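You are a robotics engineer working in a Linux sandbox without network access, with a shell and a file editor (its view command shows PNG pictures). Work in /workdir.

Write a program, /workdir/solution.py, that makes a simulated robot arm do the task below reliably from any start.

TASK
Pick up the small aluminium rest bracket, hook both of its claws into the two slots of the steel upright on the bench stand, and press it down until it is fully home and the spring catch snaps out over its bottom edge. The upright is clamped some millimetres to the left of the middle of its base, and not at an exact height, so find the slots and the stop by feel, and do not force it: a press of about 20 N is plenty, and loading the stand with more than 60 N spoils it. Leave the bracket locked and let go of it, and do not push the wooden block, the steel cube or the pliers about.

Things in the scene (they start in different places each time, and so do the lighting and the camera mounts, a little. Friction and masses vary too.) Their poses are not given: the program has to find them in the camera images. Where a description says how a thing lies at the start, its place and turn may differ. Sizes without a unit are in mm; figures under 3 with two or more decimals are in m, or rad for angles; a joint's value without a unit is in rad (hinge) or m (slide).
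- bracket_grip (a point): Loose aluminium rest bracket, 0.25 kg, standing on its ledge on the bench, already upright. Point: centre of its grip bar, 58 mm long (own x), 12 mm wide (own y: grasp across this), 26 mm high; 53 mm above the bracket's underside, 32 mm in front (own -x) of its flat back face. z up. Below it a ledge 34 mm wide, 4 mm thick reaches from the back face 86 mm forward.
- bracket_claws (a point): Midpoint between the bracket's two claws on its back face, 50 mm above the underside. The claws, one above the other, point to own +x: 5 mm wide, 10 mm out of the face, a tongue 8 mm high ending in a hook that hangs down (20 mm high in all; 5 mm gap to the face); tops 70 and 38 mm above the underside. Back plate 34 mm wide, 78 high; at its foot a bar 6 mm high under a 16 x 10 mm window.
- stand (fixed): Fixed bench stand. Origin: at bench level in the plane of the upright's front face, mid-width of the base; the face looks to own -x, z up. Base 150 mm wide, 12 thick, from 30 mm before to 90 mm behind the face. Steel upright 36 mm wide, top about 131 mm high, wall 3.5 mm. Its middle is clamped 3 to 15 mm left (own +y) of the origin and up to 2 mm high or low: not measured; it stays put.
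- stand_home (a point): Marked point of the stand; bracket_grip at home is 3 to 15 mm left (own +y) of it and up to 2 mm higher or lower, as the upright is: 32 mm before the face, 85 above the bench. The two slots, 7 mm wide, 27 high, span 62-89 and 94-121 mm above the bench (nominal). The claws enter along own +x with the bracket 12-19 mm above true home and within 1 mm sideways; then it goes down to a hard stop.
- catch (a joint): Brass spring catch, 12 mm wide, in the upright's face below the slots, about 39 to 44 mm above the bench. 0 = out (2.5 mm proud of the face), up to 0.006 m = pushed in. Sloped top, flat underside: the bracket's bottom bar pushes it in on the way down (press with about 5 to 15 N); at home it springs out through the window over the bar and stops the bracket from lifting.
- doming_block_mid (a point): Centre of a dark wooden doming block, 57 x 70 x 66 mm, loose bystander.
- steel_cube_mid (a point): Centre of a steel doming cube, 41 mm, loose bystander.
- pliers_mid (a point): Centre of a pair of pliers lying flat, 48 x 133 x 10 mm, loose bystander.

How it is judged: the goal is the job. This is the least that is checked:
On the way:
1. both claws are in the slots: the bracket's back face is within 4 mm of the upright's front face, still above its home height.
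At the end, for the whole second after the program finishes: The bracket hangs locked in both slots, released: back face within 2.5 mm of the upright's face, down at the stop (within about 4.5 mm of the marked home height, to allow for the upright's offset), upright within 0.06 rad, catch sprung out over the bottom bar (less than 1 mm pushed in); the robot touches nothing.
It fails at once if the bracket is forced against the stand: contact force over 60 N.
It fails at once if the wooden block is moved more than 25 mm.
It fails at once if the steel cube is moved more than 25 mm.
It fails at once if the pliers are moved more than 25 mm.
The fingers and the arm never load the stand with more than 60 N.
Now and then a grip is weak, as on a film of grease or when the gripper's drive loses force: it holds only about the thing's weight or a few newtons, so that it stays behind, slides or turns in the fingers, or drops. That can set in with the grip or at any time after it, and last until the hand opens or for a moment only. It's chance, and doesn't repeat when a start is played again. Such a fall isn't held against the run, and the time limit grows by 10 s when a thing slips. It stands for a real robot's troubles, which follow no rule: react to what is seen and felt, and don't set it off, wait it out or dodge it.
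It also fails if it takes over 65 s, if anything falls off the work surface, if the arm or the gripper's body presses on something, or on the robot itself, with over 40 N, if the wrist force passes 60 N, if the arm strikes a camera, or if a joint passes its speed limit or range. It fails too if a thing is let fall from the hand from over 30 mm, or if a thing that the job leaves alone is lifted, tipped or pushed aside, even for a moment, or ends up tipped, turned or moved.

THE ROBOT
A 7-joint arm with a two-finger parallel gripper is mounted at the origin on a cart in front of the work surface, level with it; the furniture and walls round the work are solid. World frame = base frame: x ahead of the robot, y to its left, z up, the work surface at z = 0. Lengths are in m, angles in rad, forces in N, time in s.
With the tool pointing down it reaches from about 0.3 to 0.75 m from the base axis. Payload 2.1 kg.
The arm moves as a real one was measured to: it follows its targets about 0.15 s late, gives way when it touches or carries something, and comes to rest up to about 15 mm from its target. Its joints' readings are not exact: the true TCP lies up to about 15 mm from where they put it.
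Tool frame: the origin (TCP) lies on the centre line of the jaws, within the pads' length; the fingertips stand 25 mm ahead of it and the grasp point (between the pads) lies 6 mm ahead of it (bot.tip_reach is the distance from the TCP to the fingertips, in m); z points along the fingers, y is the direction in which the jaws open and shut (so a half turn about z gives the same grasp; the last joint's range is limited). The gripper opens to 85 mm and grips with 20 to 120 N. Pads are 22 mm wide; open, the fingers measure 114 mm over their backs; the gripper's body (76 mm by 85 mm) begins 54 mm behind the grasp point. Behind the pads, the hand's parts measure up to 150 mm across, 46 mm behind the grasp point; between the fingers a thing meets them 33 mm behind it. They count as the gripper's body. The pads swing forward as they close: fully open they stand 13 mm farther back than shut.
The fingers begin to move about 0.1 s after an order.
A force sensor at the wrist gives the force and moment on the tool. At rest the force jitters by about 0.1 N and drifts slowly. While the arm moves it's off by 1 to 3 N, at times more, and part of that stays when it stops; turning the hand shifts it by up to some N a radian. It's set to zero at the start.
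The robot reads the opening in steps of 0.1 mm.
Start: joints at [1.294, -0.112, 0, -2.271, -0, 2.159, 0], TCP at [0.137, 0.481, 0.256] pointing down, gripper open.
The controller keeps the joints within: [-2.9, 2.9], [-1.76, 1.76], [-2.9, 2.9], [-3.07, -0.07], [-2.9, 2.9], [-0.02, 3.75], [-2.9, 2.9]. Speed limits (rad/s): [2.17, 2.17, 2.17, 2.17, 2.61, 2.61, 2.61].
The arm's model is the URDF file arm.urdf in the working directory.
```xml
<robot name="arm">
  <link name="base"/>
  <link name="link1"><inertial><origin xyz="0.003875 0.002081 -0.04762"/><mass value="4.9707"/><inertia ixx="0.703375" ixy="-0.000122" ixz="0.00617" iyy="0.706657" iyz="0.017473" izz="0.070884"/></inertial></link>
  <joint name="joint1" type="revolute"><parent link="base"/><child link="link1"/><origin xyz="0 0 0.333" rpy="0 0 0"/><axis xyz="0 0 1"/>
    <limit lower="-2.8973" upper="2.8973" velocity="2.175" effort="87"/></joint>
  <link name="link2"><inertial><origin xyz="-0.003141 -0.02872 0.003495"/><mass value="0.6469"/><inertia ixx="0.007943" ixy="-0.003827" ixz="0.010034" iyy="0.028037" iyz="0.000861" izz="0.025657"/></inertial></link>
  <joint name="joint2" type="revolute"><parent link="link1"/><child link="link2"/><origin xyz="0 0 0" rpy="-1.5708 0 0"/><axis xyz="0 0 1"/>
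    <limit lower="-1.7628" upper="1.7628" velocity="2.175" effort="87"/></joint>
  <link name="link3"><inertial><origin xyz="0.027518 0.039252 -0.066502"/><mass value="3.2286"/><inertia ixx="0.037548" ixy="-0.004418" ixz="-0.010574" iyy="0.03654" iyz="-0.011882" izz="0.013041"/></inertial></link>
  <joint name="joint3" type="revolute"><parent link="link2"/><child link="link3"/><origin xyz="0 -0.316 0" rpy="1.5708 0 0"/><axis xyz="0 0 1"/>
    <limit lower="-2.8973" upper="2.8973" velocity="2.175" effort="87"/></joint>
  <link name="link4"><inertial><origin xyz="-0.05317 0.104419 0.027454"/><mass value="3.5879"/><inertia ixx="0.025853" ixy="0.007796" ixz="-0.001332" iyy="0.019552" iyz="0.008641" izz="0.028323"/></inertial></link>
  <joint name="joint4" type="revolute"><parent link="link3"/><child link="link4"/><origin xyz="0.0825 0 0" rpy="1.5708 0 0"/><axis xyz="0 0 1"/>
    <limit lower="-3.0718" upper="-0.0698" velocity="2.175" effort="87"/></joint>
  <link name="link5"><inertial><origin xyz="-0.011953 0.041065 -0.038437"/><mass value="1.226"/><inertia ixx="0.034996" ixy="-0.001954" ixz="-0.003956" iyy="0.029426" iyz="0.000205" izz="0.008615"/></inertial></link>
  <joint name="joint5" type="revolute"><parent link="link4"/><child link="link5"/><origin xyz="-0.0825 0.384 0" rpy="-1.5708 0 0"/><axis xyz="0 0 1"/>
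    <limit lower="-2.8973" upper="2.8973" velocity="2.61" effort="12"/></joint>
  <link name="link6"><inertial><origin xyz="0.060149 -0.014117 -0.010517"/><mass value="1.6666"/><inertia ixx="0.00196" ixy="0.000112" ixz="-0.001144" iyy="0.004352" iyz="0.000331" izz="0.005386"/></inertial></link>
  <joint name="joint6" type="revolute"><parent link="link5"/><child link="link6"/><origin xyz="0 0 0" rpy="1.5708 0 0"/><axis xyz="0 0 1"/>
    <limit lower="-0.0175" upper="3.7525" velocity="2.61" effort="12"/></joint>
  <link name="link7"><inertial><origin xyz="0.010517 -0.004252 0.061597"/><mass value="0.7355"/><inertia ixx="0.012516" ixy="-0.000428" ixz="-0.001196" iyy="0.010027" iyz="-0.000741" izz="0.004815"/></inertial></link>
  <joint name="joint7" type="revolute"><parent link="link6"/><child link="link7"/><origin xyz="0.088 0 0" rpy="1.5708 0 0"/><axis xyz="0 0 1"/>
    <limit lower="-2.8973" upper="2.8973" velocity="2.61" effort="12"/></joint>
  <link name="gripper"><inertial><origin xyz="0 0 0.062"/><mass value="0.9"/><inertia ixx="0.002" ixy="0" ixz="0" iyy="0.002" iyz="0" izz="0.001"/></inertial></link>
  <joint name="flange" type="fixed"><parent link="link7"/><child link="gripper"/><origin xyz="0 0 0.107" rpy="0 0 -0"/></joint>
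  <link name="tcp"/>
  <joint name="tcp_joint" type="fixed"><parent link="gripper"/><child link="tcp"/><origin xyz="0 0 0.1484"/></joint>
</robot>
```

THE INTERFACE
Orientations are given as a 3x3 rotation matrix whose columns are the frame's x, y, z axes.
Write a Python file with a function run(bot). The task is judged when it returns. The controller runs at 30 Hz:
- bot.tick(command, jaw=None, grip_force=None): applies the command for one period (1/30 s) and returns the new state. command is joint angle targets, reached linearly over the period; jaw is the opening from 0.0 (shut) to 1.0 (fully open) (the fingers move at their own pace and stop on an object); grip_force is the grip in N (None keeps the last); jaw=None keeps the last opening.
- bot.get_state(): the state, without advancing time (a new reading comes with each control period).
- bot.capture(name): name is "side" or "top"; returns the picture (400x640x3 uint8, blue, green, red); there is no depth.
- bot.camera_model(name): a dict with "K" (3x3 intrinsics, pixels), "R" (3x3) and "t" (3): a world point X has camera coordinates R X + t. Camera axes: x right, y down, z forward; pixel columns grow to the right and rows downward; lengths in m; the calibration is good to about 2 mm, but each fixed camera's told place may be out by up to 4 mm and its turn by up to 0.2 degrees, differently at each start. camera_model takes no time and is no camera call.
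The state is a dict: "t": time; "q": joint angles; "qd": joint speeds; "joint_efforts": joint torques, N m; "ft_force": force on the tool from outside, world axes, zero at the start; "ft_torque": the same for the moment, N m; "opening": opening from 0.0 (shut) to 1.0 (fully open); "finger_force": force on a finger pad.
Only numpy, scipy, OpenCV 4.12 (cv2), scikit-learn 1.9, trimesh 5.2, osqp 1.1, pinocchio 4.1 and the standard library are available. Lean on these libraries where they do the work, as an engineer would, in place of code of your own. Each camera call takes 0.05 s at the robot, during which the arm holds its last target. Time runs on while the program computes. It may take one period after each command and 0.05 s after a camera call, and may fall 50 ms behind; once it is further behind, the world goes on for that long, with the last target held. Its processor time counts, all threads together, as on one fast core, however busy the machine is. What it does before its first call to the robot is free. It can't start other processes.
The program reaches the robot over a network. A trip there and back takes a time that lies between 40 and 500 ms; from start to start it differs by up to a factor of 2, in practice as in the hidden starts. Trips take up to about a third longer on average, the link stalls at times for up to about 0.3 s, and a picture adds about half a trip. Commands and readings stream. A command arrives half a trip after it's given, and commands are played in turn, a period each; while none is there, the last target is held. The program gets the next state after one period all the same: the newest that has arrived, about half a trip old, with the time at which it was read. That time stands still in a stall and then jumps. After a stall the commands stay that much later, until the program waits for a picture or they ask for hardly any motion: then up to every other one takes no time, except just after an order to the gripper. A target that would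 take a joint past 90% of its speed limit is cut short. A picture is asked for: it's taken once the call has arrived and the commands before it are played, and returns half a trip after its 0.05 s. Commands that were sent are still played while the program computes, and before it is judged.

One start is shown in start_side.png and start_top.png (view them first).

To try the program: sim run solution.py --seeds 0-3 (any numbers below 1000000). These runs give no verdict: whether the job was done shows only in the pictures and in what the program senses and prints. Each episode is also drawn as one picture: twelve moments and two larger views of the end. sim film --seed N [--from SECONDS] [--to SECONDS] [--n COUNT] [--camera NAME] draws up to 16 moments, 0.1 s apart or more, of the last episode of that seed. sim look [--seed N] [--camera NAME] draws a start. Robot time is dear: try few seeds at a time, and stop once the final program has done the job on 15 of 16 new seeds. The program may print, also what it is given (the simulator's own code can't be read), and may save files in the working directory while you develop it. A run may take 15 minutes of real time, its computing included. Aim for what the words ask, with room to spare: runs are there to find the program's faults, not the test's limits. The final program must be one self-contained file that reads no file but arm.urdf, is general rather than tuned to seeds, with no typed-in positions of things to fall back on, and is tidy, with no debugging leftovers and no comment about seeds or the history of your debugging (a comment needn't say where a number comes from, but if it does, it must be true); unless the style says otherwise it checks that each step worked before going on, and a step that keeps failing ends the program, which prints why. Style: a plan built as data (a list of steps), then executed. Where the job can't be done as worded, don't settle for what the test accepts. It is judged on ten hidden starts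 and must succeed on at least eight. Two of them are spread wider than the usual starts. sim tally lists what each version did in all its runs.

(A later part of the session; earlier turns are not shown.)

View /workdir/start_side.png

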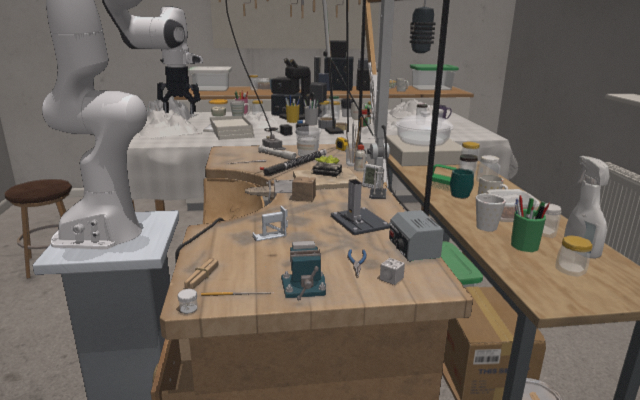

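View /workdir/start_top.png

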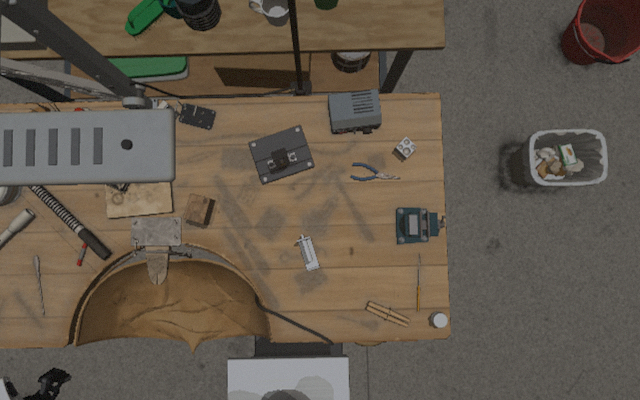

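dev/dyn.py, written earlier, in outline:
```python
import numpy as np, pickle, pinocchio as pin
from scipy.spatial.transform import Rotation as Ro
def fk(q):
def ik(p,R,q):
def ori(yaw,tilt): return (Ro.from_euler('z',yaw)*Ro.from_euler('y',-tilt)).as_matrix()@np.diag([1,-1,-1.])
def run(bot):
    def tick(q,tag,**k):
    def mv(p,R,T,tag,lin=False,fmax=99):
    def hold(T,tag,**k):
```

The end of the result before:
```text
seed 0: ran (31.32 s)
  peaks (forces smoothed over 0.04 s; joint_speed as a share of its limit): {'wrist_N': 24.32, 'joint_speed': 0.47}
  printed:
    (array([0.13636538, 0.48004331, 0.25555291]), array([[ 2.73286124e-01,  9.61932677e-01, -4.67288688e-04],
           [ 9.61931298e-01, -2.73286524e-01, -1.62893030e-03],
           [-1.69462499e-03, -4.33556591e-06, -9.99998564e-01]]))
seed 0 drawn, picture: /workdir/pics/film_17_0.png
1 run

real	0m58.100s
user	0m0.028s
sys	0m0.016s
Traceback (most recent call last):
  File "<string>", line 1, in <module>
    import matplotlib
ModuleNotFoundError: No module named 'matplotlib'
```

```bash
cd /workdir; cat > dev/an.py <<'E'
import sys;sys.path.insert(0,'dev')
from dyn import *
import cv2
np.set_printoptions(precision=2,suppress=True,linewidth=200)
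log,ims,cam=pickle.load(open('data/dyn.pkl','rb'))
for i,(tag,q,s) in enumerate(log):
    if i%(5 if i>200 else 10)==0:
        p,R=fk(q);a,B=fk(s['q'])
        g=pin.computeGeneralizedGravity(M,D,np.array(s['q']))
        print(tag,'%.2f'%s['t'],p*1e3,(a-p)*1e3,pin.log3(B@R.T)*57.3,'dq',(q-s['q'])*1e3,'F',s['ft_force'],'tau',s['joint_efforts']-g)
def proj(c,X):
    p=(np.asarray(X)@np.array(c['R']).T+c['t'])@np.array(c['K']).T; return p[...,:2]/p[...,2:]
out=[]
for s,t,sd in ims[1:]:
    p,R=fk(s['q']);col=[]
    for n,im in(('top',t),('side',sd)):
        u,v=proj(cam[n],p).astype(int);z=cv2.resize(im[v-48:v+48,u-48:u+48],None,fx=4,fy=4,interpolation=cv2.INTER_CUBIC)
        z=cv2.convertScaleAbs(z,alpha=1.4)
        for sg in(-1,1):
            c=(proj(cam[n],p+R@[0,sg*.0425*s['opening'],.025-.013*s['opening']**2])-[u-48,v-48]+.5)*4
            cv2.circle(z,tuple(c.astype(int)),2,(0,0,255),-1)
        col.append(z)
    out.append(np.vstack(col))
cv2.imwrite('pics/m.png',np.hstack(out))
E
python3 dev/an.py
```

View /workdir/pics/m.png

View /workdir/pics/film_17_0.png

```text
a 0.24 [136.37 480.03 255.55] [0.   0.01 0.  ] [ 0. -0.  0.] dq [-0.01 -0.    0.01 -0.01  0.   -0.03  0.02] F [ 0.   -0.01  0.02] tau [ 0.01 -0.4   0.01  0.37  0.    0.09  0.03]
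a 0.57 [143.46 470.54 255.41] [-7.07  8.49 -0.97] [-0.13  0.05  1.82] dq [-10.23 -20.75  -8.1  -21.13  -1.41   2.83  14.28] F [-0.7   0.48 -0.27] tau [-1.37 -1.08 -1.26  0.   -0.04  0.01  0.23]
a 0.91 [175.41 427.73 254.79] [-20.01  34.33  -5.2 ] [-0.73  0.5   6.77] dq [-38.01 -91.45 -24.44 -87.02 -13.04  10.86  64.08] F [-0.59  0.28 -1.15] tau [-1.87 -3.8  -1.69 -0.1  -0.42 -0.14  0.43]
a 1.24 [233.01 350.55 253.66] [-30.79  53.    -3.93] [-0.69  1.13 10.87] dq [ -75.07 -116.    -40.91 -104.18  -40.93   10.02  101.87] F [-0.96  1.42 -0.31] tau [-1.95 -2.67 -1.69 -0.16 -0.85 -0.28  0.45]
a 1.57 [302.86 256.96 252.29] [-33.41  56.41  -3.22] [-0.31  1.1  12.55] dq [-100.65  -75.39  -50.48  -55.85  -51.72    0.83  105.39] F [-0.27  0.39 -0.34] tau [-1.42 -1.94 -1.17  0.14 -0.82 -0.36  0.43]
a 1.91 [365.96 172.41 251.06] [-29.46  44.93  -2.18] [ 0.23  0.79 11.01] dq [-78.32  -3.75 -47.87   6.86 -36.43   2.77  89.64] F [ 2.46 -0.98  1.05] tau [-0.62 -1.56 -0.56  0.46 -0.78  0.02  0.4 ]
a 2.24 [406.33 118.31 250.27] [-24.96  23.83   0.45] [0.89 0.56 7.01] dq [-34.62  48.66 -29.23  42.8  -13.99  10.17  62.12] F [ 1.51 -2.16  0.42] tau [-0.14  1.17 -0.14  1.3  -0.76  0.7   0.38]
a 2.58 [419.6  100.53 250.01] [-12.09   6.31   0.3 ] [0.87 0.59 2.56] dq [-7.83 29.96 -5.69 24.23 -9.84  9.54 33.44] F [ 0.86 -1.5   0.17] tau [-0.34 -0.08 -0.22  1.34 -0.53  0.81  0.36]
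a 2.91 [421.54  98.08 247.89] [-7.82  3.75  1.24] [0.49 0.71 0.85] dq [-3.73 16.92 -4.75  9.56 -9.26 15.64 10.49] F [ 0.94 -1.   -0.03] tau [-0.91  0.07 -0.82  1.46 -0.47  0.73  0.36]
a 3.24 [439.51  75.61 223.18] [-20.58  18.63  19.5 ] [ 0.5   0.68 -0.31] dq [-10.29  76.67 -42.03  15.24   6.2   69.12 -62.11] F [ 0.97 -0.86  0.92] tau [-1.72  1.66 -1.89  0.27 -0.6   0.81 -0.43]
a 3.58 [471.48  35.65 179.22] [-28.45  21.48  27.24] [-0.32  0.26 -0.76] dq [  -6.01  137.22  -51.52   49.85   89.41   81.63 -136.14] F [ 1.19 -1.64 -0.12] tau [-1.11  1.03 -1.1   1.59  1.22  0.84 -0.42]
a 3.91 [495.37   5.79 146.37] [-22.01  13.06  17.87] [-0.27  0.3  -0.76] dq [ -15.98  110.91  -10.65   55.89  105.77   39.49 -119.67] F [ 1.79 -1.31 -0.72] tau [-0.71 -0.17 -0.53  1.49  0.98  0.8  -0.35]
h 4.24 [500.   0. 140.] [-8.    1.06  0.62] [-0.62  0.63 -0.52] dq [ -6.05  20.3    1.09  17.26  36.27   9.15 -41.23] F [ 1.36 -1.61 -0.01] tau [-0.7  -1.1  -0.69  1.47  0.87  0.79 -0.33]
h 4.58 [500.   0. 140.] [-5.21  0.51 -0.23] [-0.63  0.59 -0.38] dq [ -5.2    9.77   1.1    8.79  26.94   8.61 -31.13] F [ 0.85 -1.05 -0.05] tau [-0.9  -0.15 -0.78  1.24  0.98  0.66 -0.36]
h 4.91 [500.   0. 140.] [-5.23  0.49 -0.25] [-0.63  0.59 -0.37] dq [ -5.17   9.75   1.11   8.82  26.95   8.6  -30.99] F [ 0.92 -1.06 -0.07] tau [-0.9  -0.15 -0.77  1.25  0.97  0.67 -0.37]
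a 5.47 [500.   0. 140.] [-5.22  0.5  -0.24] [-0.63  0.59 -0.37] dq [ -5.19   9.73   1.1    8.76  26.91   8.7  -30.97] F [ 0.84 -1.02 -0.01] tau [-0.9  -0.16 -0.77  1.24  0.97  0.66 -0.37]
a 5.80 [500.   0. 140.] [-4.01  0.45  0.13] [-0.63  3.67 -0.39] dq [ -0.49 -21.99  -2.43 -44.34   4.27  90.55 -14.58] F [ 1.12 -1.06  0.29] tau [-0.79 -0.31 -0.81 -0.46  0.66  0.88 -0.31]
a 6.13 [500.  -0. 140.] [ 3.21 -1.79 -7.66] [-0.79  9.54 -0.43] dq [   0.42  -87.06  -10.73 -144.33  -78.17  241.17   47.31] F [ 0.83 -1.18  0.07] tau [-0.48 -3.34 -1.22 -0.69 -1.04  0.96  0.33]
a 6.47 [500.  -0. 140.] [ 2.01 -2.3  -9.1 ] [-1.04  9.66  0.12] dq [ -36.08  -17.6   -11.   -108.29 -189.19  264.77  152.75] F [ 0.21 -1.4   0.54] tau [-1.14 -1.39 -0.98  0.01 -0.88  0.99  0.38]
a 6.80 [500.   0. 140.] [-3.84 -3.77 -3.5 ] [-0.35  4.36  0.15] dq [ 50.49  38.4  -54.45 -23.2  -40.51 129.13  55.1 ] F [ 0.15 -1.95  0.43] tau [ 0.73  0.79  0.48  0.79 -0.89  0.95  0.37]
h 7.13 [500.   0. 140.] [-4.12 -0.41 -1.98] [-0.09  1.35  0.23] dq [ 17.49  18.34 -22.45   2.94 -26.    34.95  32.54] F [ 0.6  -0.93  0.84] tau [ 0.8  -0.05 -1.14  0.61 -0.87  1.09  0.37]
h 7.30 [500.   0. 140.] [-3.84 -0.75 -1.91] [-0.12  1.24  0.2 ] dq [ 17.5   16.63 -21.98   2.98 -25.94  31.64  32.04] F [ 0.83 -0.98  0.59] tau [ 0.84  0.15 -1.07  0.57 -0.88  1.11  0.37]
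h 7.47 [500.   0. 140.] [-3.79 -0.8  -1.85] [-0.12  1.22  0.19] dq [ 17.5   16.62 -21.82   2.99 -25.83  31.35  32.05] F [ 0.8  -1.09  0.69] tau [ 0.85  0.14 -1.07  0.58 -0.88  1.11  0.37]
h 7.63 [500.   0. 140.] [-3.78 -0.78 -1.83] [-0.12  1.22  0.2 ] dq [ 17.5   16.64 -21.84   2.97 -25.79  31.32  32.07] F [ 0.84 -1.06  0.68] tau [ 0.85  0.15 -1.07  0.58 -0.88  1.11  0.37]
h 7.80 [500.   0. 140.] [-3.78 -0.78 -1.83] [-0.12  1.22  0.2 ] dq [ 17.49  16.63 -21.84   2.96 -25.79  31.32  32.06] F [ 0.91 -0.98  0.6 ] tau [ 0.85  0.15 -1.07  0.58 -0.88  1.11  0.37]
c 8.19 [500.   0. 140.] [-3.77 -0.77 -1.83] [-0.12  1.22  0.2 ] dq [ 17.49  16.62 -21.85   2.94 -25.8   31.32  32.08] F [ 0.89 -0.99  0.71] tau [ 0.86  0.15 -1.07  0.57 -0.88  1.11  0.37]
c 8.36 [500.   0. 140.] [-3.78 -0.79 -1.83] [-0.12  1.22  0.2 ] dq [ 17.48  16.63 -21.8    2.99 -25.79  31.26  32.04] F [ 0.86 -1.12  0.64] tau [ 0.84  0.15 -1.07  0.58 -0.88  1.11  0.37]
c 8.53 [500.   0. 140.] [-3.76 -0.78 -1.81] [-0.12  1.21  0.2 ] dq [ 17.48  16.64 -21.82   2.96 -25.81  31.24  32.04] F [ 0.76 -1.02  0.63] tau [ 0.85  0.15 -1.07  0.58 -0.88  1.12  0.37]
c 8.69 [500.   0. 140.] [-3.77 -0.78 -1.82] [-0.12  1.21  0.2 ] dq [ 17.49  16.64 -21.83   2.97 -25.79  31.25  32.05] F [ 0.82 -1.01  0.66] tau [ 0.85  0.14 -1.07  0.58 -0.88  1.11  0.37]
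c 8.86 [500.   0. 140.] [-3.77 -0.78 -1.83] [-0.12  1.22  0.2 ] dq [ 17.48  16.63 -21.81   2.97 -25.77  31.27  32.05] F [ 0.88 -1.06  0.54] tau [ 0.85  0.14 -1.07  0.59 -0.87  1.12  0.37]
c 9.03 [500.   0. 140.] [-3.76 -0.79 -1.82] [-0.12  1.21  0.2 ] dq [ 17.51  16.64 -21.82   2.96 -25.78  31.25  32.06] F [ 0.9  -1.03  0.63] tau [ 0.85  0.15 -1.07  0.59 -0.87  1.11  0.37]
slow 9.42 [500.     0.33 140.  ] [-3.77 -1.11 -1.82] [-0.12  1.21  0.2 ] dq [ 19.32  16.57 -22.01   2.84 -22.67  31.16  30.43] F [ 0.84 -1.03  0.57] tau [ 0.86  0.15 -1.07  0.58 -0.88  1.11  0.37]
slow 9.58 [500.   2. 140.] [-3.77 -2.62 -1.82] [-0.12  1.21  0.22] dq [ 28.13  16.38 -22.82   2.21  -7.04  30.81  22.32] F [ 0.89 -1.15  0.67] tau [ 1.02  0.13 -1.    0.56 -0.67  1.1   0.36]
slow 9.75 [500.     3.67 140.  ] [-3.76 -3.   -1.81] [-0.13  1.21  0.37] dq [ 34.04  16.2  -23.06   1.65   8.42  30.44  14.36] F [ 0.76 -1.43  0.63] tau [ 1.02  0.14 -1.01  0.53 -0.18  1.1   0.35]
slow 9.92 [500.     5.33 140.  ] [-3.76 -2.46 -1.79] [-0.13  1.21  0.62] dq [ 36.73  16.08 -21.95   1.19  23.73  30.1    6.58] F [ 0.75 -0.94  0.5 ] tau [ 0.91  0.15 -1.08  0.49  0.47  1.07  0.34]
slow 10.08 [500.   7. 140.] [-3.77 -1.93 -1.75] [-0.14  1.21  0.87] dq [ 38.69  16.03 -20.17   0.79  38.81  29.78  -1.14] F [ 0.93 -0.87  0.65] tau [ 0.92  0.17 -1.06  0.47  1.01  1.04  0.29]
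slow 10.25 [500.     8.67 140.  ] [-3.64 -1.7  -1.64] [-0.01  1.19  0.8 ] dq [ 39.78  16.01 -19.31   0.47  46.05  29.42  -8.71] F [ 0.35 -1.06  0.75] tau [ 0.98  0.25 -1.02  0.4   0.97  1.01  0.11]
slow 10.42 [500.    10.33 140.  ] [-3.44 -1.18 -1.49] [0.21 1.16 0.59] dq [ 39.55  16.05 -19.28   0.23  48.18  29.08 -16.12] F [ 0.75 -0.99  0.9 ] tau [ 0.9   0.34 -1.07  0.31  0.95  0.98 -0.06]
slow 10.58 [500.  12. 140.] [-3.3  -0.84 -1.42] [0.43 1.14 0.34] dq [ 39.35  15.9  -19.15   0.07  49.77  28.73 -23.39] F [ 0.77 -1.25  0.87] tau [ 0.92  0.37 -1.06  0.28  0.95  0.96 -0.22]
slow 10.75 [500.    13.67 140.  ] [-3.23 -0.59 -1.51] [0.62 1.15 0.09] dq [ 39.22  15.37 -19.01  -0.04  51.33  28.39 -30.59] F [ 0.71 -1.49  1.07] tau [ 0.92  0.34 -1.06  0.29  0.96  0.97 -0.37]
h 10.92 [500.  15. 140.] [-3.2  -0.11 -1.63] [ 0.73  1.15 -0.04] dq [ 37.37  14.8  -18.85  -0.05  49.1   28.14 -32.99] F [ 1.06 -1.3   0.69] tau [ 0.91  0.34 -1.07  0.29  0.97  0.97 -0.37]
h 11.08 [500.  15. 140.] [-3.13  1.52 -1.62] [ 0.75  1.14 -0.07] dq [ 28.95  14.42 -18.3   -0.05  34.7   28.15 -26.6 ] F [ 0.81 -1.35  0.41] tau [ 0.79  0.36 -1.15  0.27  0.92  0.95 -0.37]
slow 11.25 [500.    13.67 140.  ] [-3.12  3.52 -1.7 ] [ 0.75  1.14 -0.08] dq [ 17.94  13.81 -17.15  -0.06  16.93  28.4  -18.05] F [ 0.77 -1.12  0.61] tau [ 0.76  0.31 -1.17  0.3   0.95  0.96 -0.37]
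slow 11.42 [500.    10.33 140.  ] [-3.11  6.08 -1.71] [ 0.73  1.15 -0.15] dq [  0.6   13.5  -14.61   0.23 -12.69  29.09  -3.22] F [ 0.71 -1.41  0.26] tau [ 0.12  0.37 -1.25  0.28  0.41  0.96 -0.33]
slow 11.58 [500.   7. 140.] [-3.04  6.83 -1.75] [ 0.71  1.15 -0.44] dq [-16.87  13.12  -8.47   0.78 -42.68  29.77  11.78] F [ 0.7  -0.89  0.51] tau [-0.78  0.35 -1.07  0.31 -0.64  1.   -0.26]
slow 11.75 [500.     3.67 140.  ] [-3.05  7.39 -1.84] [ 0.59  1.16 -0.52] dq [-31.82  13.01  -2.55   1.64 -66.74  30.45  27.28] F [ 1.04 -1.37  0.77] tau [-1.42  0.29 -1.27  0.4  -0.92  1.03  0.01]
slow 11.92 [500.     0.33 140.  ] [-3.28  6.51 -2.06] [ 0.19  1.2  -0.15] dq [-35.4   13.39   0.16   2.82 -74.48  31.18  43.35] F [ 1.41 -1.09  1.09] tau [-1.1   0.08 -1.08  0.58 -0.9   1.11  0.36]
slow 12.08 [500.  -3. 140.] [-3.58  5.6  -2.25] [-0.11  1.22  0.13] dq [-36.31  13.96   2.01   4.31 -77.04  31.32  53.64] F [ 1.07 -0.91  0.53] tau [-1.02  0.04 -0.85  0.74 -0.9   1.12  0.39]
slow 12.25 [500.    -6.33 140.  ] [-3.94  5.52 -2.35] [-0.17  1.22  0.2 ] dq [-38.51  14.77   4.26   6.15 -77.54  30.75  56.07] F [ 0.9  -0.47  0.66] tau [-1.1   0.01 -0.75  0.92 -0.89  1.12  0.37]
slow 12.42 [500.    -9.67 140.  ] [-4.4   5.38 -2.45] [-0.18  1.21  0.2 ] dq [-40.73  15.78   6.85   8.35 -77.96  29.94  57.35] F [ 0.38 -0.39  0.65] tau [-1.09 -0.03 -0.58  1.15 -0.89  1.12  0.37]
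slow 12.58 [500. -13. 140.] [-4.94  5.18 -2.54] [-0.19  1.2   0.19] dq [-43.04  17.01   9.82  10.85 -78.3   28.97  58.57] F [ 0.89 -0.64  0.62] tau [-1.09 -0.07 -0.38  1.43 -0.89  1.12  0.37]
h 12.75 [500. -15. 140.] [-5.34  3.64 -2.5 ] [-0.19  1.18  0.17] dq [-37.54  17.81  11.8   11.73 -65.07  28.23  52.22] F [ 0.4  -1.04  1.  ] tau [-1.09 -0.04 -0.13  1.48 -0.89  1.12  0.38]
h 12.92 [500. -15. 140.] [-5.39  0.26 -2.27] [-0.2   1.17  0.13] dq [-21.77  17.78  11.78   9.94 -35.92  27.93  36.83] F [ 0.85 -1.33  0.58] tau [-0.52 -0.02  0.47  1.38 -0.83  1.13  0.35]
slow 13.08 [500. -14. 140.] [-5.44 -1.19 -2.23] [-0.19  1.17  0.14] dq [-12.81  17.38  10.78   8.76 -19.44  27.53  27.43] F [ 1.01 -1.01  0.83] tau [-0.83 -0.01  0.38  1.42 -0.86  1.12  0.37]
slow 13.25 [500.   -12.33 140.  ] [-5.46 -2.71 -2.24] [-0.18  1.17  0.15] dq [-2.83 16.72  9.01  7.44 -2.47 27.02 17.97] F [ 0.92 -1.02  0.77] tau [-0.14 -0.06  0.64  1.33 -0.51  1.13  0.32]
slow 13.42 [500.   -10.67 140.  ] [-5.44 -3.39 -2.27] [-0.18  1.17  0.27] dq [ 7.07 16.12  5.54  6.16 14.01 26.57  8.9 ] F [ 0.88 -0.83  0.8 ] tau [ 0.41 -0.11  0.55  1.26  0.05  1.11  0.26]
slow 13.58 [500.  -9. 140.] [-5.44 -3.82 -2.31] [-0.18  1.18  0.41] dq [16.83 15.57  1.69  5.   30.39 26.16 -0.  ] F [ 0.79 -1.02  0.69] tau [ 0.96 -0.15  0.55  1.2   0.61  1.11  0.19]
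slow 13.75 [500.    -7.33 140.  ] [-5.33 -3.82 -2.28] [-0.16  1.17  0.55] dq [23.2  15.07 -0.05  3.88 45.33 25.71 -8.81] F [ 0.71 -1.04  0.8 ] tau [ 1.03 -0.13  0.53  1.11  1.01  1.08  0.1 ]
slow 13.92 [500.    -5.67 140.  ] [-4.91 -3.2  -2.07] [0.03 1.13 0.4 ] dq [ 24.73  14.6   -1.29   2.85  50.35  25.3  -17.51] F [ 0.47 -1.35  0.66] tau [ 0.91  0.01  0.38  0.94  0.96  1.01 -0.09]
slow 14.08 [500.  -4. 140.] [-4.43 -2.54 -1.81] [0.27 1.08 0.15] dq [ 25.17  14.21  -2.42   1.94  52.26  24.9  -26.09] F [ 0.71 -0.92  1.16] tau [ 0.88  0.11  0.27  0.77  0.96  0.95 -0.29]
slow 14.25 [500.    -2.33 140.  ] [-3.98 -2.13 -1.56] [ 0.49  1.04 -0.09] dq [ 25.93  13.86  -3.45   1.1   53.87  24.53 -33.58] F [ 0.82 -1.23  0.69] tau [ 0.89  0.2   0.17  0.6   0.96  0.89 -0.39]
slow 14.42 [500.    -0.67 140.  ] [-3.52 -2.01 -1.29] [ 0.56  0.99 -0.16] dq [ 26.81  13.54  -4.45   0.35  54.04  24.12 -35.65] F [ 0.93 -1.2   0.65] tau [ 0.91  0.26  0.11  0.42  0.95  0.83 -0.38]
h 14.58 [500.  -0. 140.] [-3.09 -0.9  -1.04] [ 0.58  0.94 -0.17] dq [ 22.    13.43  -4.82   0.07  44.44  24.   -31.08] F [ 0.93 -1.15  0.42] tau [ 0.91  0.32  0.02  0.25  0.96  0.78 -0.39]
h 14.75 [500.  -0. 140.] [-2.81  0.54 -0.92] [ 0.58  0.91 -0.16] dq [ 15.37  13.24  -4.8    0.07  32.62  23.98 -25.24] F [ 0.75 -1.14  0.67] tau [ 0.65  0.33 -0.24  0.21  0.94  0.77 -0.36]
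slow 14.92 [501.33   0.   140.  ] [-4.14  0.5  -1.02] [ 0.57  0.92 -0.17] dq [  7.63  16.69  -0.89   4.82  17.01  22.89 -12.04] F [ 0.84 -1.33  0.57] tau [ 0.78  0.32 -0.17  0.24  0.94  0.78 -0.38]
slow 15.08 [503.   0. 140.] [-5.82  0.49 -1.06] [ 0.56  0.92 -0.17] dq [-1.59 21.28  4.39 10.78  0.27 21.54  2.75] F [ 0.7  -1.02  0.69] tau [ 0.4   0.36  0.05  0.88  0.4   0.81 -0.23]
slow 15.25 [504.67   0.   140.  ] [-7.54  0.42 -1.24] [ 0.54  0.94 -0.17] dq [-11.14  25.37  10.16  16.78 -16.08  20.18  17.2 ] F [ 0.71 -1.1   0.73] tau [ 0.03  0.34  0.3   1.56 -0.17  0.86 -0.07]
slow 15.42 [506.33   0.   140.  ] [-8.13  0.16 -0.85] [ 0.46  0.87 -0.16] dq [-21.01  28.02  16.33  20.18 -31.98  18.85  31.35] F [ 0.56 -1.39  0.93] tau [-0.33  0.41  0.62  1.49 -0.72  0.76  0.1 ]
slow 15.58 [508.   0. 140.] [-7.9   0.35 -0.36] [0.25 0.76 0.01] dq [-31.11  28.42  21.88  21.29 -45.69  17.51  45.14] F [ 0.78 -1.57  0.7 ] tau [-1.03  0.37  0.56  1.42 -0.91  0.7   0.39]
slow 15.75 [509.67   0.   140.  ] [-7.81  0.91 -0.24] [0.08 0.7  0.22] dq [-38.27  27.64  26.25  21.93 -50.42  16.15  51.79] F [ 1.19 -1.1   0.64] tau [-1.21  0.34  0.48  1.44 -0.88  0.64  0.37]
slow 15.92 [511.33   0.   140.  ] [-7.73  0.68 -0.18] [0.01 0.65 0.25] dq [-39.48  26.72  27.82  22.25 -50.19  14.77  52.52] F [ 0.89 -0.91  0.45] tau [-1.06  0.32  0.56  1.45 -0.89  0.61  0.37]
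slow 16.08 [513.   0. 140.] [-7.71  0.55 -0.07] [-0.01  0.6   0.25] dq [-39.63  26.22  28.4   22.75 -49.49  13.38  52.23] F [ 0.99 -1.15  0.65] tau [-1.04  0.34  0.56  1.44 -0.88  0.55  0.37]
slow 16.25 [514.67   0.   140.  ] [-7.65  0.58  0.05] [-0.02  0.55  0.25] dq [-39.87  25.68  28.72  23.18 -49.    11.97  51.7 ] F [ 0.83 -1.23  0.73] tau [-1.06  0.34  0.55  1.44 -0.88  0.49  0.38]
h 16.40 [515.   0. 140.] [-6.44  0.57  0.14] [-0.03  0.5   0.25] dq [-32.41  22.34  23.4   19.2  -39.21  11.67  42.72] F [ 0.24 -1.29  0.85] tau [-1.06  0.33  0.55  1.45 -0.88  0.45  0.38]
h 16.58 [515.   0. 140.] [-5.21  0.32 -0.05] [-0.07  0.49  0.22] dq [-24.15  18.18  17.36  14.79 -29.97  11.69  33.96] F [ 0.75 -1.02  0.67] tau [-0.95  0.26  0.56  1.36 -0.87  0.46  0.36]
slow 16.75 [513.33  -0.   140.  ] [-3.52  0.3  -0.33] [-0.08  0.51  0.21] dq [-12.19  13.05   8.34   8.16 -15.53  13.1   20.54] F [ 0.63 -0.81  0.69] tau [-0.94  0.27  0.45  1.26 -0.76  0.47  0.36]
slow 16.92 [511.67  -0.   140.  ] [-1.86  0.31 -0.34] [-0.08  0.52  0.21] dq [-1.48  8.86  0.69  1.98 -1.39 14.5   7.86] F [ 0.72 -1.01  0.71] tau [-0.51  0.25  0.07  0.6  -0.31  0.44  0.21]
slow 17.08 [510.  -0. 140.] [-0.2   0.31 -0.34] [-0.08  0.52  0.21] dq [ 9.12  4.6  -6.69 -4.18 13.15 15.87 -5.14] F [ 0.79 -1.    0.87] tau [-0.07  0.19 -0.3  -0.03  0.15  0.44  0.09]
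slow 17.25 [508.33  -0.   140.  ] [ 0.57  0.33 -1.06] [-0.07  0.62  0.2 ] dq [ 19.57   0.28 -13.77  -8.53  28.1   17.25 -18.52] F [ 0.64 -1.1   0.89] tau [ 0.35 -0.14 -0.68  0.01  0.66  0.58 -0.04]
slow 17.42 [506.67  -0.   140.  ] [ 0.73  0.25 -2.28] [-0.05  0.79  0.15] dq [ 29.81  -4.15 -20.53 -11.59  42.72  18.6  -32.2 ] F [ 0.66 -1.05  0.33] tau [ 0.88 -0.52 -0.93  0.08  1.02  0.75 -0.24]
slow 17.58 [505.  -0. 140.] [ 1.15 -0.01 -3.31] [ 0.07  0.92 -0.14] dq [ 37.    -8.65 -26.21 -14.55  49.56  19.94 -44.58] F [ 0.89 -1.    0.5 ] tau [ 1.01 -0.84 -1.09  0.04  0.98  0.87 -0.39]
slow 17.75 [503.33  -0.   140.  ] [ 1.55 -0.08 -4.3 ] [ 0.02  1.05 -0.26] dq [ 37.7  -13.25 -27.63 -17.02  50.55  21.29 -49.19] F [ 0.74 -1.01  0.65] tau [ 0.89 -1.2  -1.12  0.04  0.96  1.01 -0.37]
slow 17.92 [501.67  -0.   140.  ] [ 1.9  -0.44 -5.3 ] [-0.11  1.18 -0.32] dq [ 36.89 -17.94 -27.16 -19.27  50.93  22.56 -51.36] F [ 1.02 -0.67  0.69] tau [ 0.9  -1.55 -1.09  0.04  0.97  1.14 -0.38]
slow 18.08 [500.  -0. 140.] [ 2.37 -0.76 -5.99] [-0.23  1.2  -0.35] dq [ 36.02 -22.69 -26.48 -21.    51.35  21.51 -53.1 ] F [ 1.08 -0.83  0.74] tau [ 0.9  -1.82 -1.09  0.03  0.97  1.12 -0.37]
h 18.25 [500.  -0. 140.] [ 1.15 -1.04 -6.61] [-0.34  1.19 -0.37] dq [ 26.6  -22.67 -21.28 -16.47  34.65  18.04 -39.7 ] F [ 0.52 -1.32  0.6 ] tau [ 0.83 -2.08 -1.07  0.15  0.89  1.13 -0.35]
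slow 18.42 [500.    -0.   139.67] [ 0.67 -0.93 -6.5 ] [-0.39  1.18 -0.35] dq [ 19.62 -20.95 -17.5  -14.36  23.75  17.82 -30.5 ] F [ 0.91 -1.06  0.74] tau [ 0.81 -2.07 -1.13  0.1   0.95  1.13 -0.36]
slow 18.58 [500.  -0. 138.] [ 0.68 -1.05 -4.8 ] [-0.39  1.17 -0.35] dq [  7.76 -12.2  -10.57 -12.7    2.49  24.04 -11.06] F [ 1.01 -1.08  0.89] tau [ 0.67 -1.76 -0.96 -0.04  0.6   1.11 -0.29]
slow 18.75 [500.    -0.   136.33] [ 0.04 -0.96 -3.54] [-0.38  1.2  -0.34] dq [ -3.3   -3.6   -3.99  -9.44 -16.03  29.21   6.05] F [ 0.93 -1.18  0.88] tau [ 0.18 -1.23 -0.65  0.03 -0.1   1.12 -0.09]
slow 18.92 [500.    -0.   134.67] [-0.82 -0.86 -2.36] [-0.35  1.21 -0.34] dq [-13.8    4.9    2.62  -5.47 -32.53  33.42  21.5 ] F [ 1.11 -0.99  0.69] tau [-0.3  -0.71 -0.35  0.05 -0.72  1.12  0.06]
slow 19.08 [500.  -0. 133.] [-1.52 -0.35 -1.06] [-0.36  1.22 -0.2 ] dq [-23.8   13.27   9.11  -2.   -44.88  37.81  35.54] F [ 0.77 -1.2   0.44] tau [-1.   -0.19 -0.28  0.04 -0.91  1.11  0.32]
slow 19.25 [500.    -0.   131.33] [-2.24  0.33  0.25] [-0.4   1.23  0.09] dq [-31.19  21.57  15.49   1.11 -47.89  42.13  44.98] F [ 0.62 -0.9   0.77] tau [-1.22  0.34  0.01  0.04 -0.88  1.13  0.38]
slow 19.42 [500.    -0.   129.67] [-2.87 -0.29  1.38] [-0.36  1.22  0.13] dq [-34.17  28.36  21.68   3.66 -44.9   45.28  47.31] F [ 0.86 -1.07  0.7 ] tau [-1.    0.55  0.63  0.03 -0.89  1.12  0.38]
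slow 19.58 [500.  -0. 128.] [-3.3  -0.65  1.7 ] [-0.36  1.22  0.13] dq [-35.54  30.66  24.67   5.25 -42.32  45.99  46.81] F [ 1.17 -0.93  0.77] tau [-1.    0.46  0.62  0.19 -0.88  1.12  0.38]
slow 19.75 [500.    -0.   126.33] [-3.78 -0.45  1.48] [-0.37  1.22  0.12] dq [-35.67  30.67  24.52   6.78 -41.21  45.06  45.43] F [ 0.67 -1.08  0.92] tau [-1.08  0.36  0.52  0.42 -0.88  1.12  0.37]
h 19.92 [500.  -0. 125.] [-4.24 -0.46  1.  ] [-0.38  1.22  0.11] dq [-33.69  29.2   23.1    8.   -38.55  42.71  42.73] F [ 0.85 -1.21  0.89] tau [-1.07  0.34  0.54  0.63 -0.88  1.12  0.37]
h 20.08 [500.  -0. 125.] [-4.66 -0.53 -0.61] [-0.38  1.21  0.09] dq [-26.34  22.25  17.71   8.02 -30.35  36.01  34.13] F [ 0.84 -0.94  0.55] tau [-0.97  0.18  0.51  0.87 -0.84  1.14  0.36]
slow 20.25 [500.    -0.   125.67] [-4.76 -0.62 -1.91] [-0.39  1.19  0.07] dq [-20.89  16.03  13.43   7.4  -25.07  30.45  27.94] F [ 0.83 -0.94  0.84] tau [-1.02  0.23  0.52  0.94 -0.87  1.13  0.37]
slow 20.42 [500.    -0.   127.33] [-4.72 -0.55 -3.53] [-0.38  1.18  0.07] dq [-13.01   7.95   7.51   5.89 -15.89  23.77  18.22] F [ 0.89 -0.97  0.89] tau [-0.85 -0.13  0.35  1.11 -0.66  1.13  0.31]
slow 20.58 [500.  -0. 129.] [-4.71 -0.56 -5.19] [-0.39  1.18  0.07] dq [-4.78 -0.19  1.59  4.3  -5.69 17.41  7.83] F [ 0.88 -0.93  0.87] tau [-0.52 -0.76  0.03  1.42 -0.32  1.11  0.22]
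slow 20.75 [500.    -0.   130.67] [-4.34 -0.57 -6.58] [-0.39  1.14  0.07] dq [ 3.98 -8.36 -4.56  2.02  5.6  11.05 -3.47] F [ 0.67 -1.    0.64] tau [-0.17 -1.28 -0.28  1.44  0.05  1.04  0.11]
slow 20.92 [500.    -0.   132.33] [-3.52 -0.56 -7.63] [-0.39  1.05  0.08] dq [ 13.22 -16.59 -10.92  -1.12  18.15   4.62 -15.75] F [ 0.57 -1.1   0.52] tau [ 0.19 -1.74 -0.61  1.39  0.45  0.96  0.  ]
slow 21.08 [500.  -0. 134.] [-2.7  -0.59 -8.68] [-0.4   0.96  0.09] dq [ 23.07 -24.99 -17.45  -4.34  32.22  -1.77 -29.25] F [ 0.9  -1.21  0.71] tau [ 0.57 -2.24 -0.94  1.41  0.91  0.87 -0.13]
slow 21.25 [500.    -0.   135.67] [-1.8  -0.9  -9.49] [-0.33  0.83 -0.08] dq [ 33.03 -32.71 -24.03  -7.21  44.4   -8.16 -44.07] F [ 1.17 -1.06  0.76] tau [ 1.07 -2.54 -1.07  1.41  0.97  0.76 -0.39]
slow 21.42 [500.    -0.   137.33] [-0.66 -0.86 -9.19] [-0.23  0.58 -0.25] dq [ 37.48 -37.22 -27.31  -8.86  49.86 -14.52 -53.54] F [ 0.79 -0.63  0.94] tau [ 0.94 -2.42 -1.11  1.09  0.98  0.49 -0.38]
slow 21.58 [500.  -0. 139.] [ 0.79 -0.91 -8.29] [-0.26  0.25 -0.27] dq [ 38.78 -40.73 -27.88 -10.5   53.18 -20.89 -58.05] F [ 0.51 -0.73  0.44] tau [ 0.92 -2.35 -1.1   0.68  0.97  0.19 -0.37]
h 21.75 [500.  -0. 140.] [ 2.18 -1.13 -6.87] [-0.34 -0.06 -0.29] dq [ 34.89 -41.23 -25.34 -11.43  47.58 -24.7  -53.92] F [ 0.79 -0.44  0.59] tau [ 0.92 -2.36 -1.09  0.32  0.97 -0.07 -0.38]
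h 21.92 [500.  -0. 140.] [ 3.33 -1.18 -4.84] [-0.42 -0.32 -0.28] dq [ 24.83 -37.25 -19.82 -11.4   30.47 -24.74 -39.31] F [ 0.82 -0.88  1.23] tau [ 0.77 -2.14 -1.09 -0.08  0.89 -0.28 -0.35]
a 22.08 [500.    -0.   139.59] [ 3.33 -1.07 -4.23] [-0.44 -0.34 -0.25] dq [ 19.23 -34.42 -16.62 -10.6   22.02 -23.15 -31.66] F [ 0.78 -1.06  0.85] tau [ 0.87 -2.27 -1.1   0.06  0.95 -0.24 -0.37]
a 22.25 [500.    -0.   133.89] [ 3.08 -1.15  1.3 ] [-0.44 -0.32 -0.26] dq [-17.64  -4.95   5.46  -4.57 -40.41  -1.33  26.18] F [ 0.68 -1.05  0.72] tau [ 0.59 -1.86 -0.86 -0.09  0.43 -0.23 -0.24]
a 22.42 [500.    -0.   119.79] [ 1.11 -0.6  13.84] [-0.46 -0.09 -0.09] dq [ -83.22   63.68   52.87   12.2  -118.79   52.49  110.73] F [ 0.7 -1.   0.7] tau [-1.57  0.56  0.32 -0.26 -1.26  0.09  0.5 ]
a 22.58 [500.  -0. 100.] [-4.    0.85 26.33] [-0.26  0.82  0.24] dq [-108.    142.3    84.92   32.88 -101.78  122.73  126.27] F [ 0.51 -0.77  1.51] tau [-1.4   2.29  0.81  0.21 -0.86  1.16  0.38]
a 22.75 [500.    -0.    80.21] [-8.89 -0.74 30.73] [-0.26  1.25  0.07] dq [-83.51 172.93  78.19  51.71 -55.42 142.47 102.28] F [ 0.13 -0.9   1.85] tau [-0.56  1.82  0.96  1.44 -0.78  1.1   0.36]
a 22.92 [500.    -0.    66.11] [-10.53  -1.5   24.06] [-0.57  1.44 -0.13] dq [-57.17 142.42  55.6   53.2  -31.54 117.67  73.2 ] F [ 0.39 -0.63  1.78] tau [-0.8   0.35  0.54  1.54 -0.79  1.13  0.35]
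a 23.08 [500.    -0.    60.41] [-9.33 -1.62 10.61] [-0.94  1.49 -0.21] dq [-38.85  78.29  31.26  37.06 -27.27  75.03  46.9 ] F [-0.09 -0.83  0.89] tau [-1.06 -0.92  0.17  1.5  -0.74  1.18  0.36]
h 23.25 [500.   0.  60.] [-7.43 -1.99  0.04] [-1.14  1.37 -0.18] dq [-27.7   26.42  16.1   20.04 -27.1   40.3   29.63] F [ 0.73 -0.99  0.45] tau [-1.04 -1.21  0.18  1.49 -0.7   1.2   0.36]
h 23.42 [500.   0.  60.] [-5.65 -2.3  -1.75] [-1.16  1.16 -0.18] dq [-24.56  13.49  12.92  13.48 -27.11  30.62  25.34] F [ 0.76 -0.8   0.76] tau [-1.01 -0.22  0.45  1.27 -0.79  1.15  0.37]
h 23.58 [500.   0.  60.] [-5.03 -2.41 -1.31] [-1.15  1.07 -0.19] dq [-24.05  13.48  12.94  12.54 -27.08  29.83  25.33] F [ 0.83 -0.92  0.76] tau [-1.   -0.15  0.49  1.22 -0.8   1.13  0.36]
press 23.75 [500.   0.  59.] [-5.02 -2.41 -0.29] [-1.15  1.06 -0.19] dq [-25.13  17.8   14.42  13.74 -26.7   32.84  26.45] F [ 0.64 -0.93  0.77] tau [-1.   -0.15  0.49  1.21 -0.81  1.12  0.37]
press 23.92 [500.    0.   56.5] [-5.05 -2.35  2.16] [-1.14  1.07 -0.19] dq [-27.51  28.51  17.78  16.77 -25.54  40.38  29.01] F [ 0.83 -1.15  0.74] tau [-1.05  0.44  0.59  1.04 -0.81  1.11  0.37]
press 24.08 [500.   0.  54.] [-5.43 -2.07  3.91] [-1.08  1.12 -0.2 ] dq [-27.46  37.65  18.37  19.86 -24.27  46.7   30.9 ] F [ 0.83 -0.9   0.68] tau [-1.03  0.87  0.57  1.06 -0.76  1.11  0.37]
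press 24.25 [500.    0.   51.5] [-6.56 -2.26  3.85] [-1.09  1.28 -0.22] dq [-26.7   40.64  18.31  22.58 -22.9   49.52  31.38] F [ 1.27 -0.87  1.03] tau [-1.02  0.7   0.56  1.29 -0.69  1.1   0.37]
press 24.42 [500.   0.  49.] [-7.78 -3.01  2.34] [-1.23  1.65 -0.29] dq [-26.2   39.99  18.14  23.   -21.46  55.46  30.52] F [ 0.87 -1.13  1.12] tau [-1.03  0.57  0.54  1.26 -0.63  1.11  0.38]
press 24.58 [500.    0.   46.5] [-8.74 -3.78  0.82] [-1.4   2.02 -0.36] dq [-25.96  39.08  18.14  22.56 -19.86  62.26  29.41] F [ 0.9  -0.84  1.33] tau [-1.03  0.56  0.54  1.24 -0.57  1.11  0.37]
press 24.75 [500.   0.  44.] [-9.76 -4.59 -0.56] [-1.55  2.4  -0.43] dq [-25.64  38.76  18.23  22.43 -18.23  69.19  28.48] F [ 0.39 -1.2   0.64] tau [-1.02  0.59  0.54  1.24 -0.5   1.1   0.37]
press 24.92 [500.    0.   41.5] [-10.78  -5.36  -1.84] [-1.7   2.77 -0.5 ] dq [-25.25  38.79  18.31  22.42 -16.46  76.18  27.66] F [ 0.95 -0.88  0.63] tau [-1.03  0.61  0.53  1.23 -0.44  1.09  0.37]
press 25.08 [500.   0.  39.] [-11.84  -6.12  -3.13] [-1.85  3.13 -0.57] dq [-24.87  38.76  18.37  22.45 -14.65  83.04  26.79] F [ 0.97 -0.84  0.31] tau [-1.02  0.61  0.54  1.22 -0.37  1.09  0.37]
press 25.25 [500.    0.   36.5] [-12.89  -6.9   -4.42] [-2.    3.5  -0.64] dq [-24.48  38.65  18.46  22.44 -12.74  89.85  25.86] F [ 1.33 -1.75  0.99] tau [-1.02  0.63  0.54  1.22 -0.29  1.09  0.39]
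press 25.42 [500.   0.  34.] [-13.16  -7.23  -4.21] [-2.04  3.58 -0.66] dq [-24.51  40.4   19.47  23.18 -10.79  92.33  25.28] F [-3.6  -0.37  7.36] tau [-1.13  1.69  0.82  0.84 -0.28  0.55  0.37]
press 25.58 [500.    0.   31.5] [-13.24  -7.26  -1.86] [-1.99  3.57 -0.69] dq [-25.1   50.32  21.71  26.72  -8.74  98.08  26.89] F [-3.94 -0.44  9.64] tau [-1.26  3.02  0.99  0.37 -0.26  0.2   0.36]
press 25.75 [500.   0.  29.] [-13.33  -7.32   0.46] [-1.92  3.53 -0.72] dq [-25.01  59.65  23.5   30.38  -6.69 102.38  28.49] F [-5.26 -0.21 13.49] tau [-1.33  4.15  1.22 -0.05 -0.26 -0.29  0.37]
press 25.92 [500.    0.   26.5] [-13.45  -7.38   2.8 ] [-1.84  3.44 -0.73] dq [-24.94  68.14  25.54  34.36  -4.52 104.52  29.95] F [-6.18 -0.   16.69] tau [-1.4   5.26  1.48 -0.43 -0.24 -0.81  0.36]
press 26.08 [500.   0.  24.] [-13.54  -7.41   5.16] [-1.76  3.34 -0.73] dq [-24.97  76.52  27.62  38.38  -2.32 106.39  31.37] F [-7.21  0.09 20.22] tau [-1.47  6.36  1.74 -0.77 -0.23 -1.31  0.36]
h 26.25 [500.    0.   23.5] [-13.67  -7.47   5.5 ] [-1.68  3.24 -0.74] dq [-23.44  76.82  27.08  39.54  -1.85 103.35  31.45] F [-8.05  0.2  23.34] tau [-1.53  7.4   1.99 -1.09 -0.21 -1.78  0.36]
h 26.42 [500.    0.   23.5] [-13.7   -7.49   5.49] [-1.63  3.17 -0.74] dq [-22.25  75.89  26.36  39.84  -1.85 100.51  31.34] F [-8.12  0.15 23.31] tau [-1.5   7.41  2.01 -1.05 -0.21 -1.81  0.37]
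h 26.58 [500.    0.   23.5] [-13.68  -7.49   5.5 ] [-1.62  3.16 -0.74] dq [-22.12  75.85  26.27  39.82  -1.86 100.33  31.26] F [-8.3   0.22 23.35] tau [-1.51  7.42  2.02 -1.06 -0.21 -1.8   0.36]
h 26.75 [500.    0.   23.5] [-13.7   -7.5    5.48] [-1.62  3.16 -0.75] dq [-22.14  75.83  26.28  39.83  -1.86 100.36  31.25] F [-8.21  0.19 23.33] tau [-1.5   7.42  2.02 -1.06 -0.21 -1.8   0.37]
a 27.37 [500.    0.   23.7] [-13.7   -7.51   5.29] [-1.62  3.16 -0.75] dq [-21.95  75.04  26.02  39.57  -2.04  99.83  31.11] F [-8.15  0.15 23.3 ] tau [-1.51  7.42  2.02 -1.06 -0.21 -1.81  0.35]
a 27.53 [500.     0.    26.73] [-13.69  -7.49   2.28] [-1.62  3.16 -0.75] dq [-19.6   62.75  21.96  35.19  -4.73  92.04  28.95] F [-8.22  0.07 23.02] tau [-1.44  7.07  1.94 -0.92 -0.23 -1.7   0.36]
a 27.70 [500.    -0.    34.88] [-13.58  -7.4   -5.7 ] [-1.6   3.11 -0.74] dq [-12.91  29.41  10.9   23.81 -11.5   69.81  22.76] F [-8.34 -0.81 20.02] tau [-1.05  4.75  1.41 -0.03 -0.28 -1.01  0.34]
a 27.87 [500.    -0.    47.78] [-13.36  -7.26 -18.24] [-1.56  3.01 -0.72] dq [ -1.26 -24.4   -7.14   6.87 -20.77  31.91  11.66] F [-8.61 -2.23 13.27] tau [-0.15 -0.27  0.33  2.04 -0.37  0.51  0.26]
a 28.03 [500.    -0.    63.34] [ -8.33  -5.64 -29.3 ] [-1.32  2.19 -0.56] dq [ 14.94 -86.33 -29.98 -17.69 -28.53 -20.14  -4.5 ] F [ 1.22 -0.89  0.32] tau [ 0.61 -4.49 -1.35  1.8  -0.6   1.38  0.11]
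a 28.20 [500.   -0.   78.6] [  3.2   -2.12 -27.1 ] [-0.39  0.02 -0.53] dq [  31.59 -117.99  -46.67  -38.42  -27.68  -72.55  -24.47] F [ 0.35 -0.74  0.24] tau [ 0.81 -3.03 -1.5  -0.42 -0.86 -0.31 -0.32]
a 28.37 [500.    -0.    90.68] [  8.45  -1.76 -20.33] [ 0.21 -1.31 -0.64] dq [  39.21 -116.75  -46.02  -39.85  -15.38  -95.81  -38.01] F [ 0.63 -0.64  1.16] tau [ 1.2  -2.54 -0.93 -0.21 -0.85 -0.61 -0.39]
a 28.53 [500.    -0.    97.75] [  7.94  -1.44 -13.77] [ 0.3  -1.32 -0.69] dq [ 35.11 -89.41 -38.76 -30.2   -8.97 -79.08 -35.14] F [ 0.39 -1.5   0.9 ] tau [ 0.91 -1.81 -1.01 -0.17 -0.67 -0.59 -0.37]
a 28.70 [500.     0.    99.94] [ 6.19 -0.63 -7.04] [ 0.37 -1.09 -0.63] dq [ 25.06 -54.49 -27.5  -19.12  -6.57 -52.49 -25.4 ] F [ 1.04 -0.97  1.55] tau [ 0.83 -1.37 -0.96 -0.21 -0.48 -0.6  -0.36]
h 28.87 [500.  -0. 100.] [ 4.24 -0.36 -3.87] [ 0.41 -0.86 -0.59] dq [ 18.63 -34.24 -20.31 -11.37  -6.49 -36.76 -18.06] F [ 0.51 -0.96  0.79] tau [ 0.9  -1.63 -0.95 -0.08 -0.43 -0.59 -0.36]
h 29.03 [500.  -0. 100.] [ 3.23 -0.25 -4.12] [ 0.4  -0.72 -0.58] dq [ 17.35 -32.03 -19.32  -9.17  -6.48 -34.4  -17.02] F [ 0.78 -0.94  0.73] tau [ 0.9  -2.05 -1.08  0.06 -0.38 -0.56 -0.37]
h 29.20 [500.  -0. 100.] [ 3.11 -0.19 -4.24] [ 0.4  -0.7  -0.57] dq [ 17.19 -32.07 -19.34  -9.02  -6.47 -34.17 -17.04] F [ 0.82 -1.17  0.85] tau [ 0.91 -2.02 -1.09  0.01 -0.38 -0.58 -0.37]
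h 29.37 [500.  -0. 100.] [ 3.11 -0.19 -4.23] [ 0.4  -0.7  -0.57] dq [ 17.19 -32.04 -19.32  -9.    -6.46 -34.2  -17.04] F [ 0.89 -1.1   0.72] tau [ 0.9  -2.03 -1.1   0.02 -0.38 -0.57 -0.37]
h 29.53 [500.  -0. 100.] [ 3.12 -0.18 -4.23] [ 0.4  -0.7  -0.57] dq [ 17.16 -32.05 -19.32  -9.02  -6.47 -34.17 -17.04] F [ 0.83 -1.04  0.64] tau [ 0.91 -2.05 -1.09  0.02 -0.38 -0.57 -0.37]
h 29.70 [500.  -0. 100.] [ 3.12 -0.18 -4.22] [ 0.4  -0.7  -0.57] dq [ 17.15 -32.05 -19.3   -9.04  -6.45 -34.18 -17.04] F [ 0.91 -1.09  0.62] tau [ 0.9  -2.03 -1.1   0.01 -0.39 -0.57 -0.37]
```

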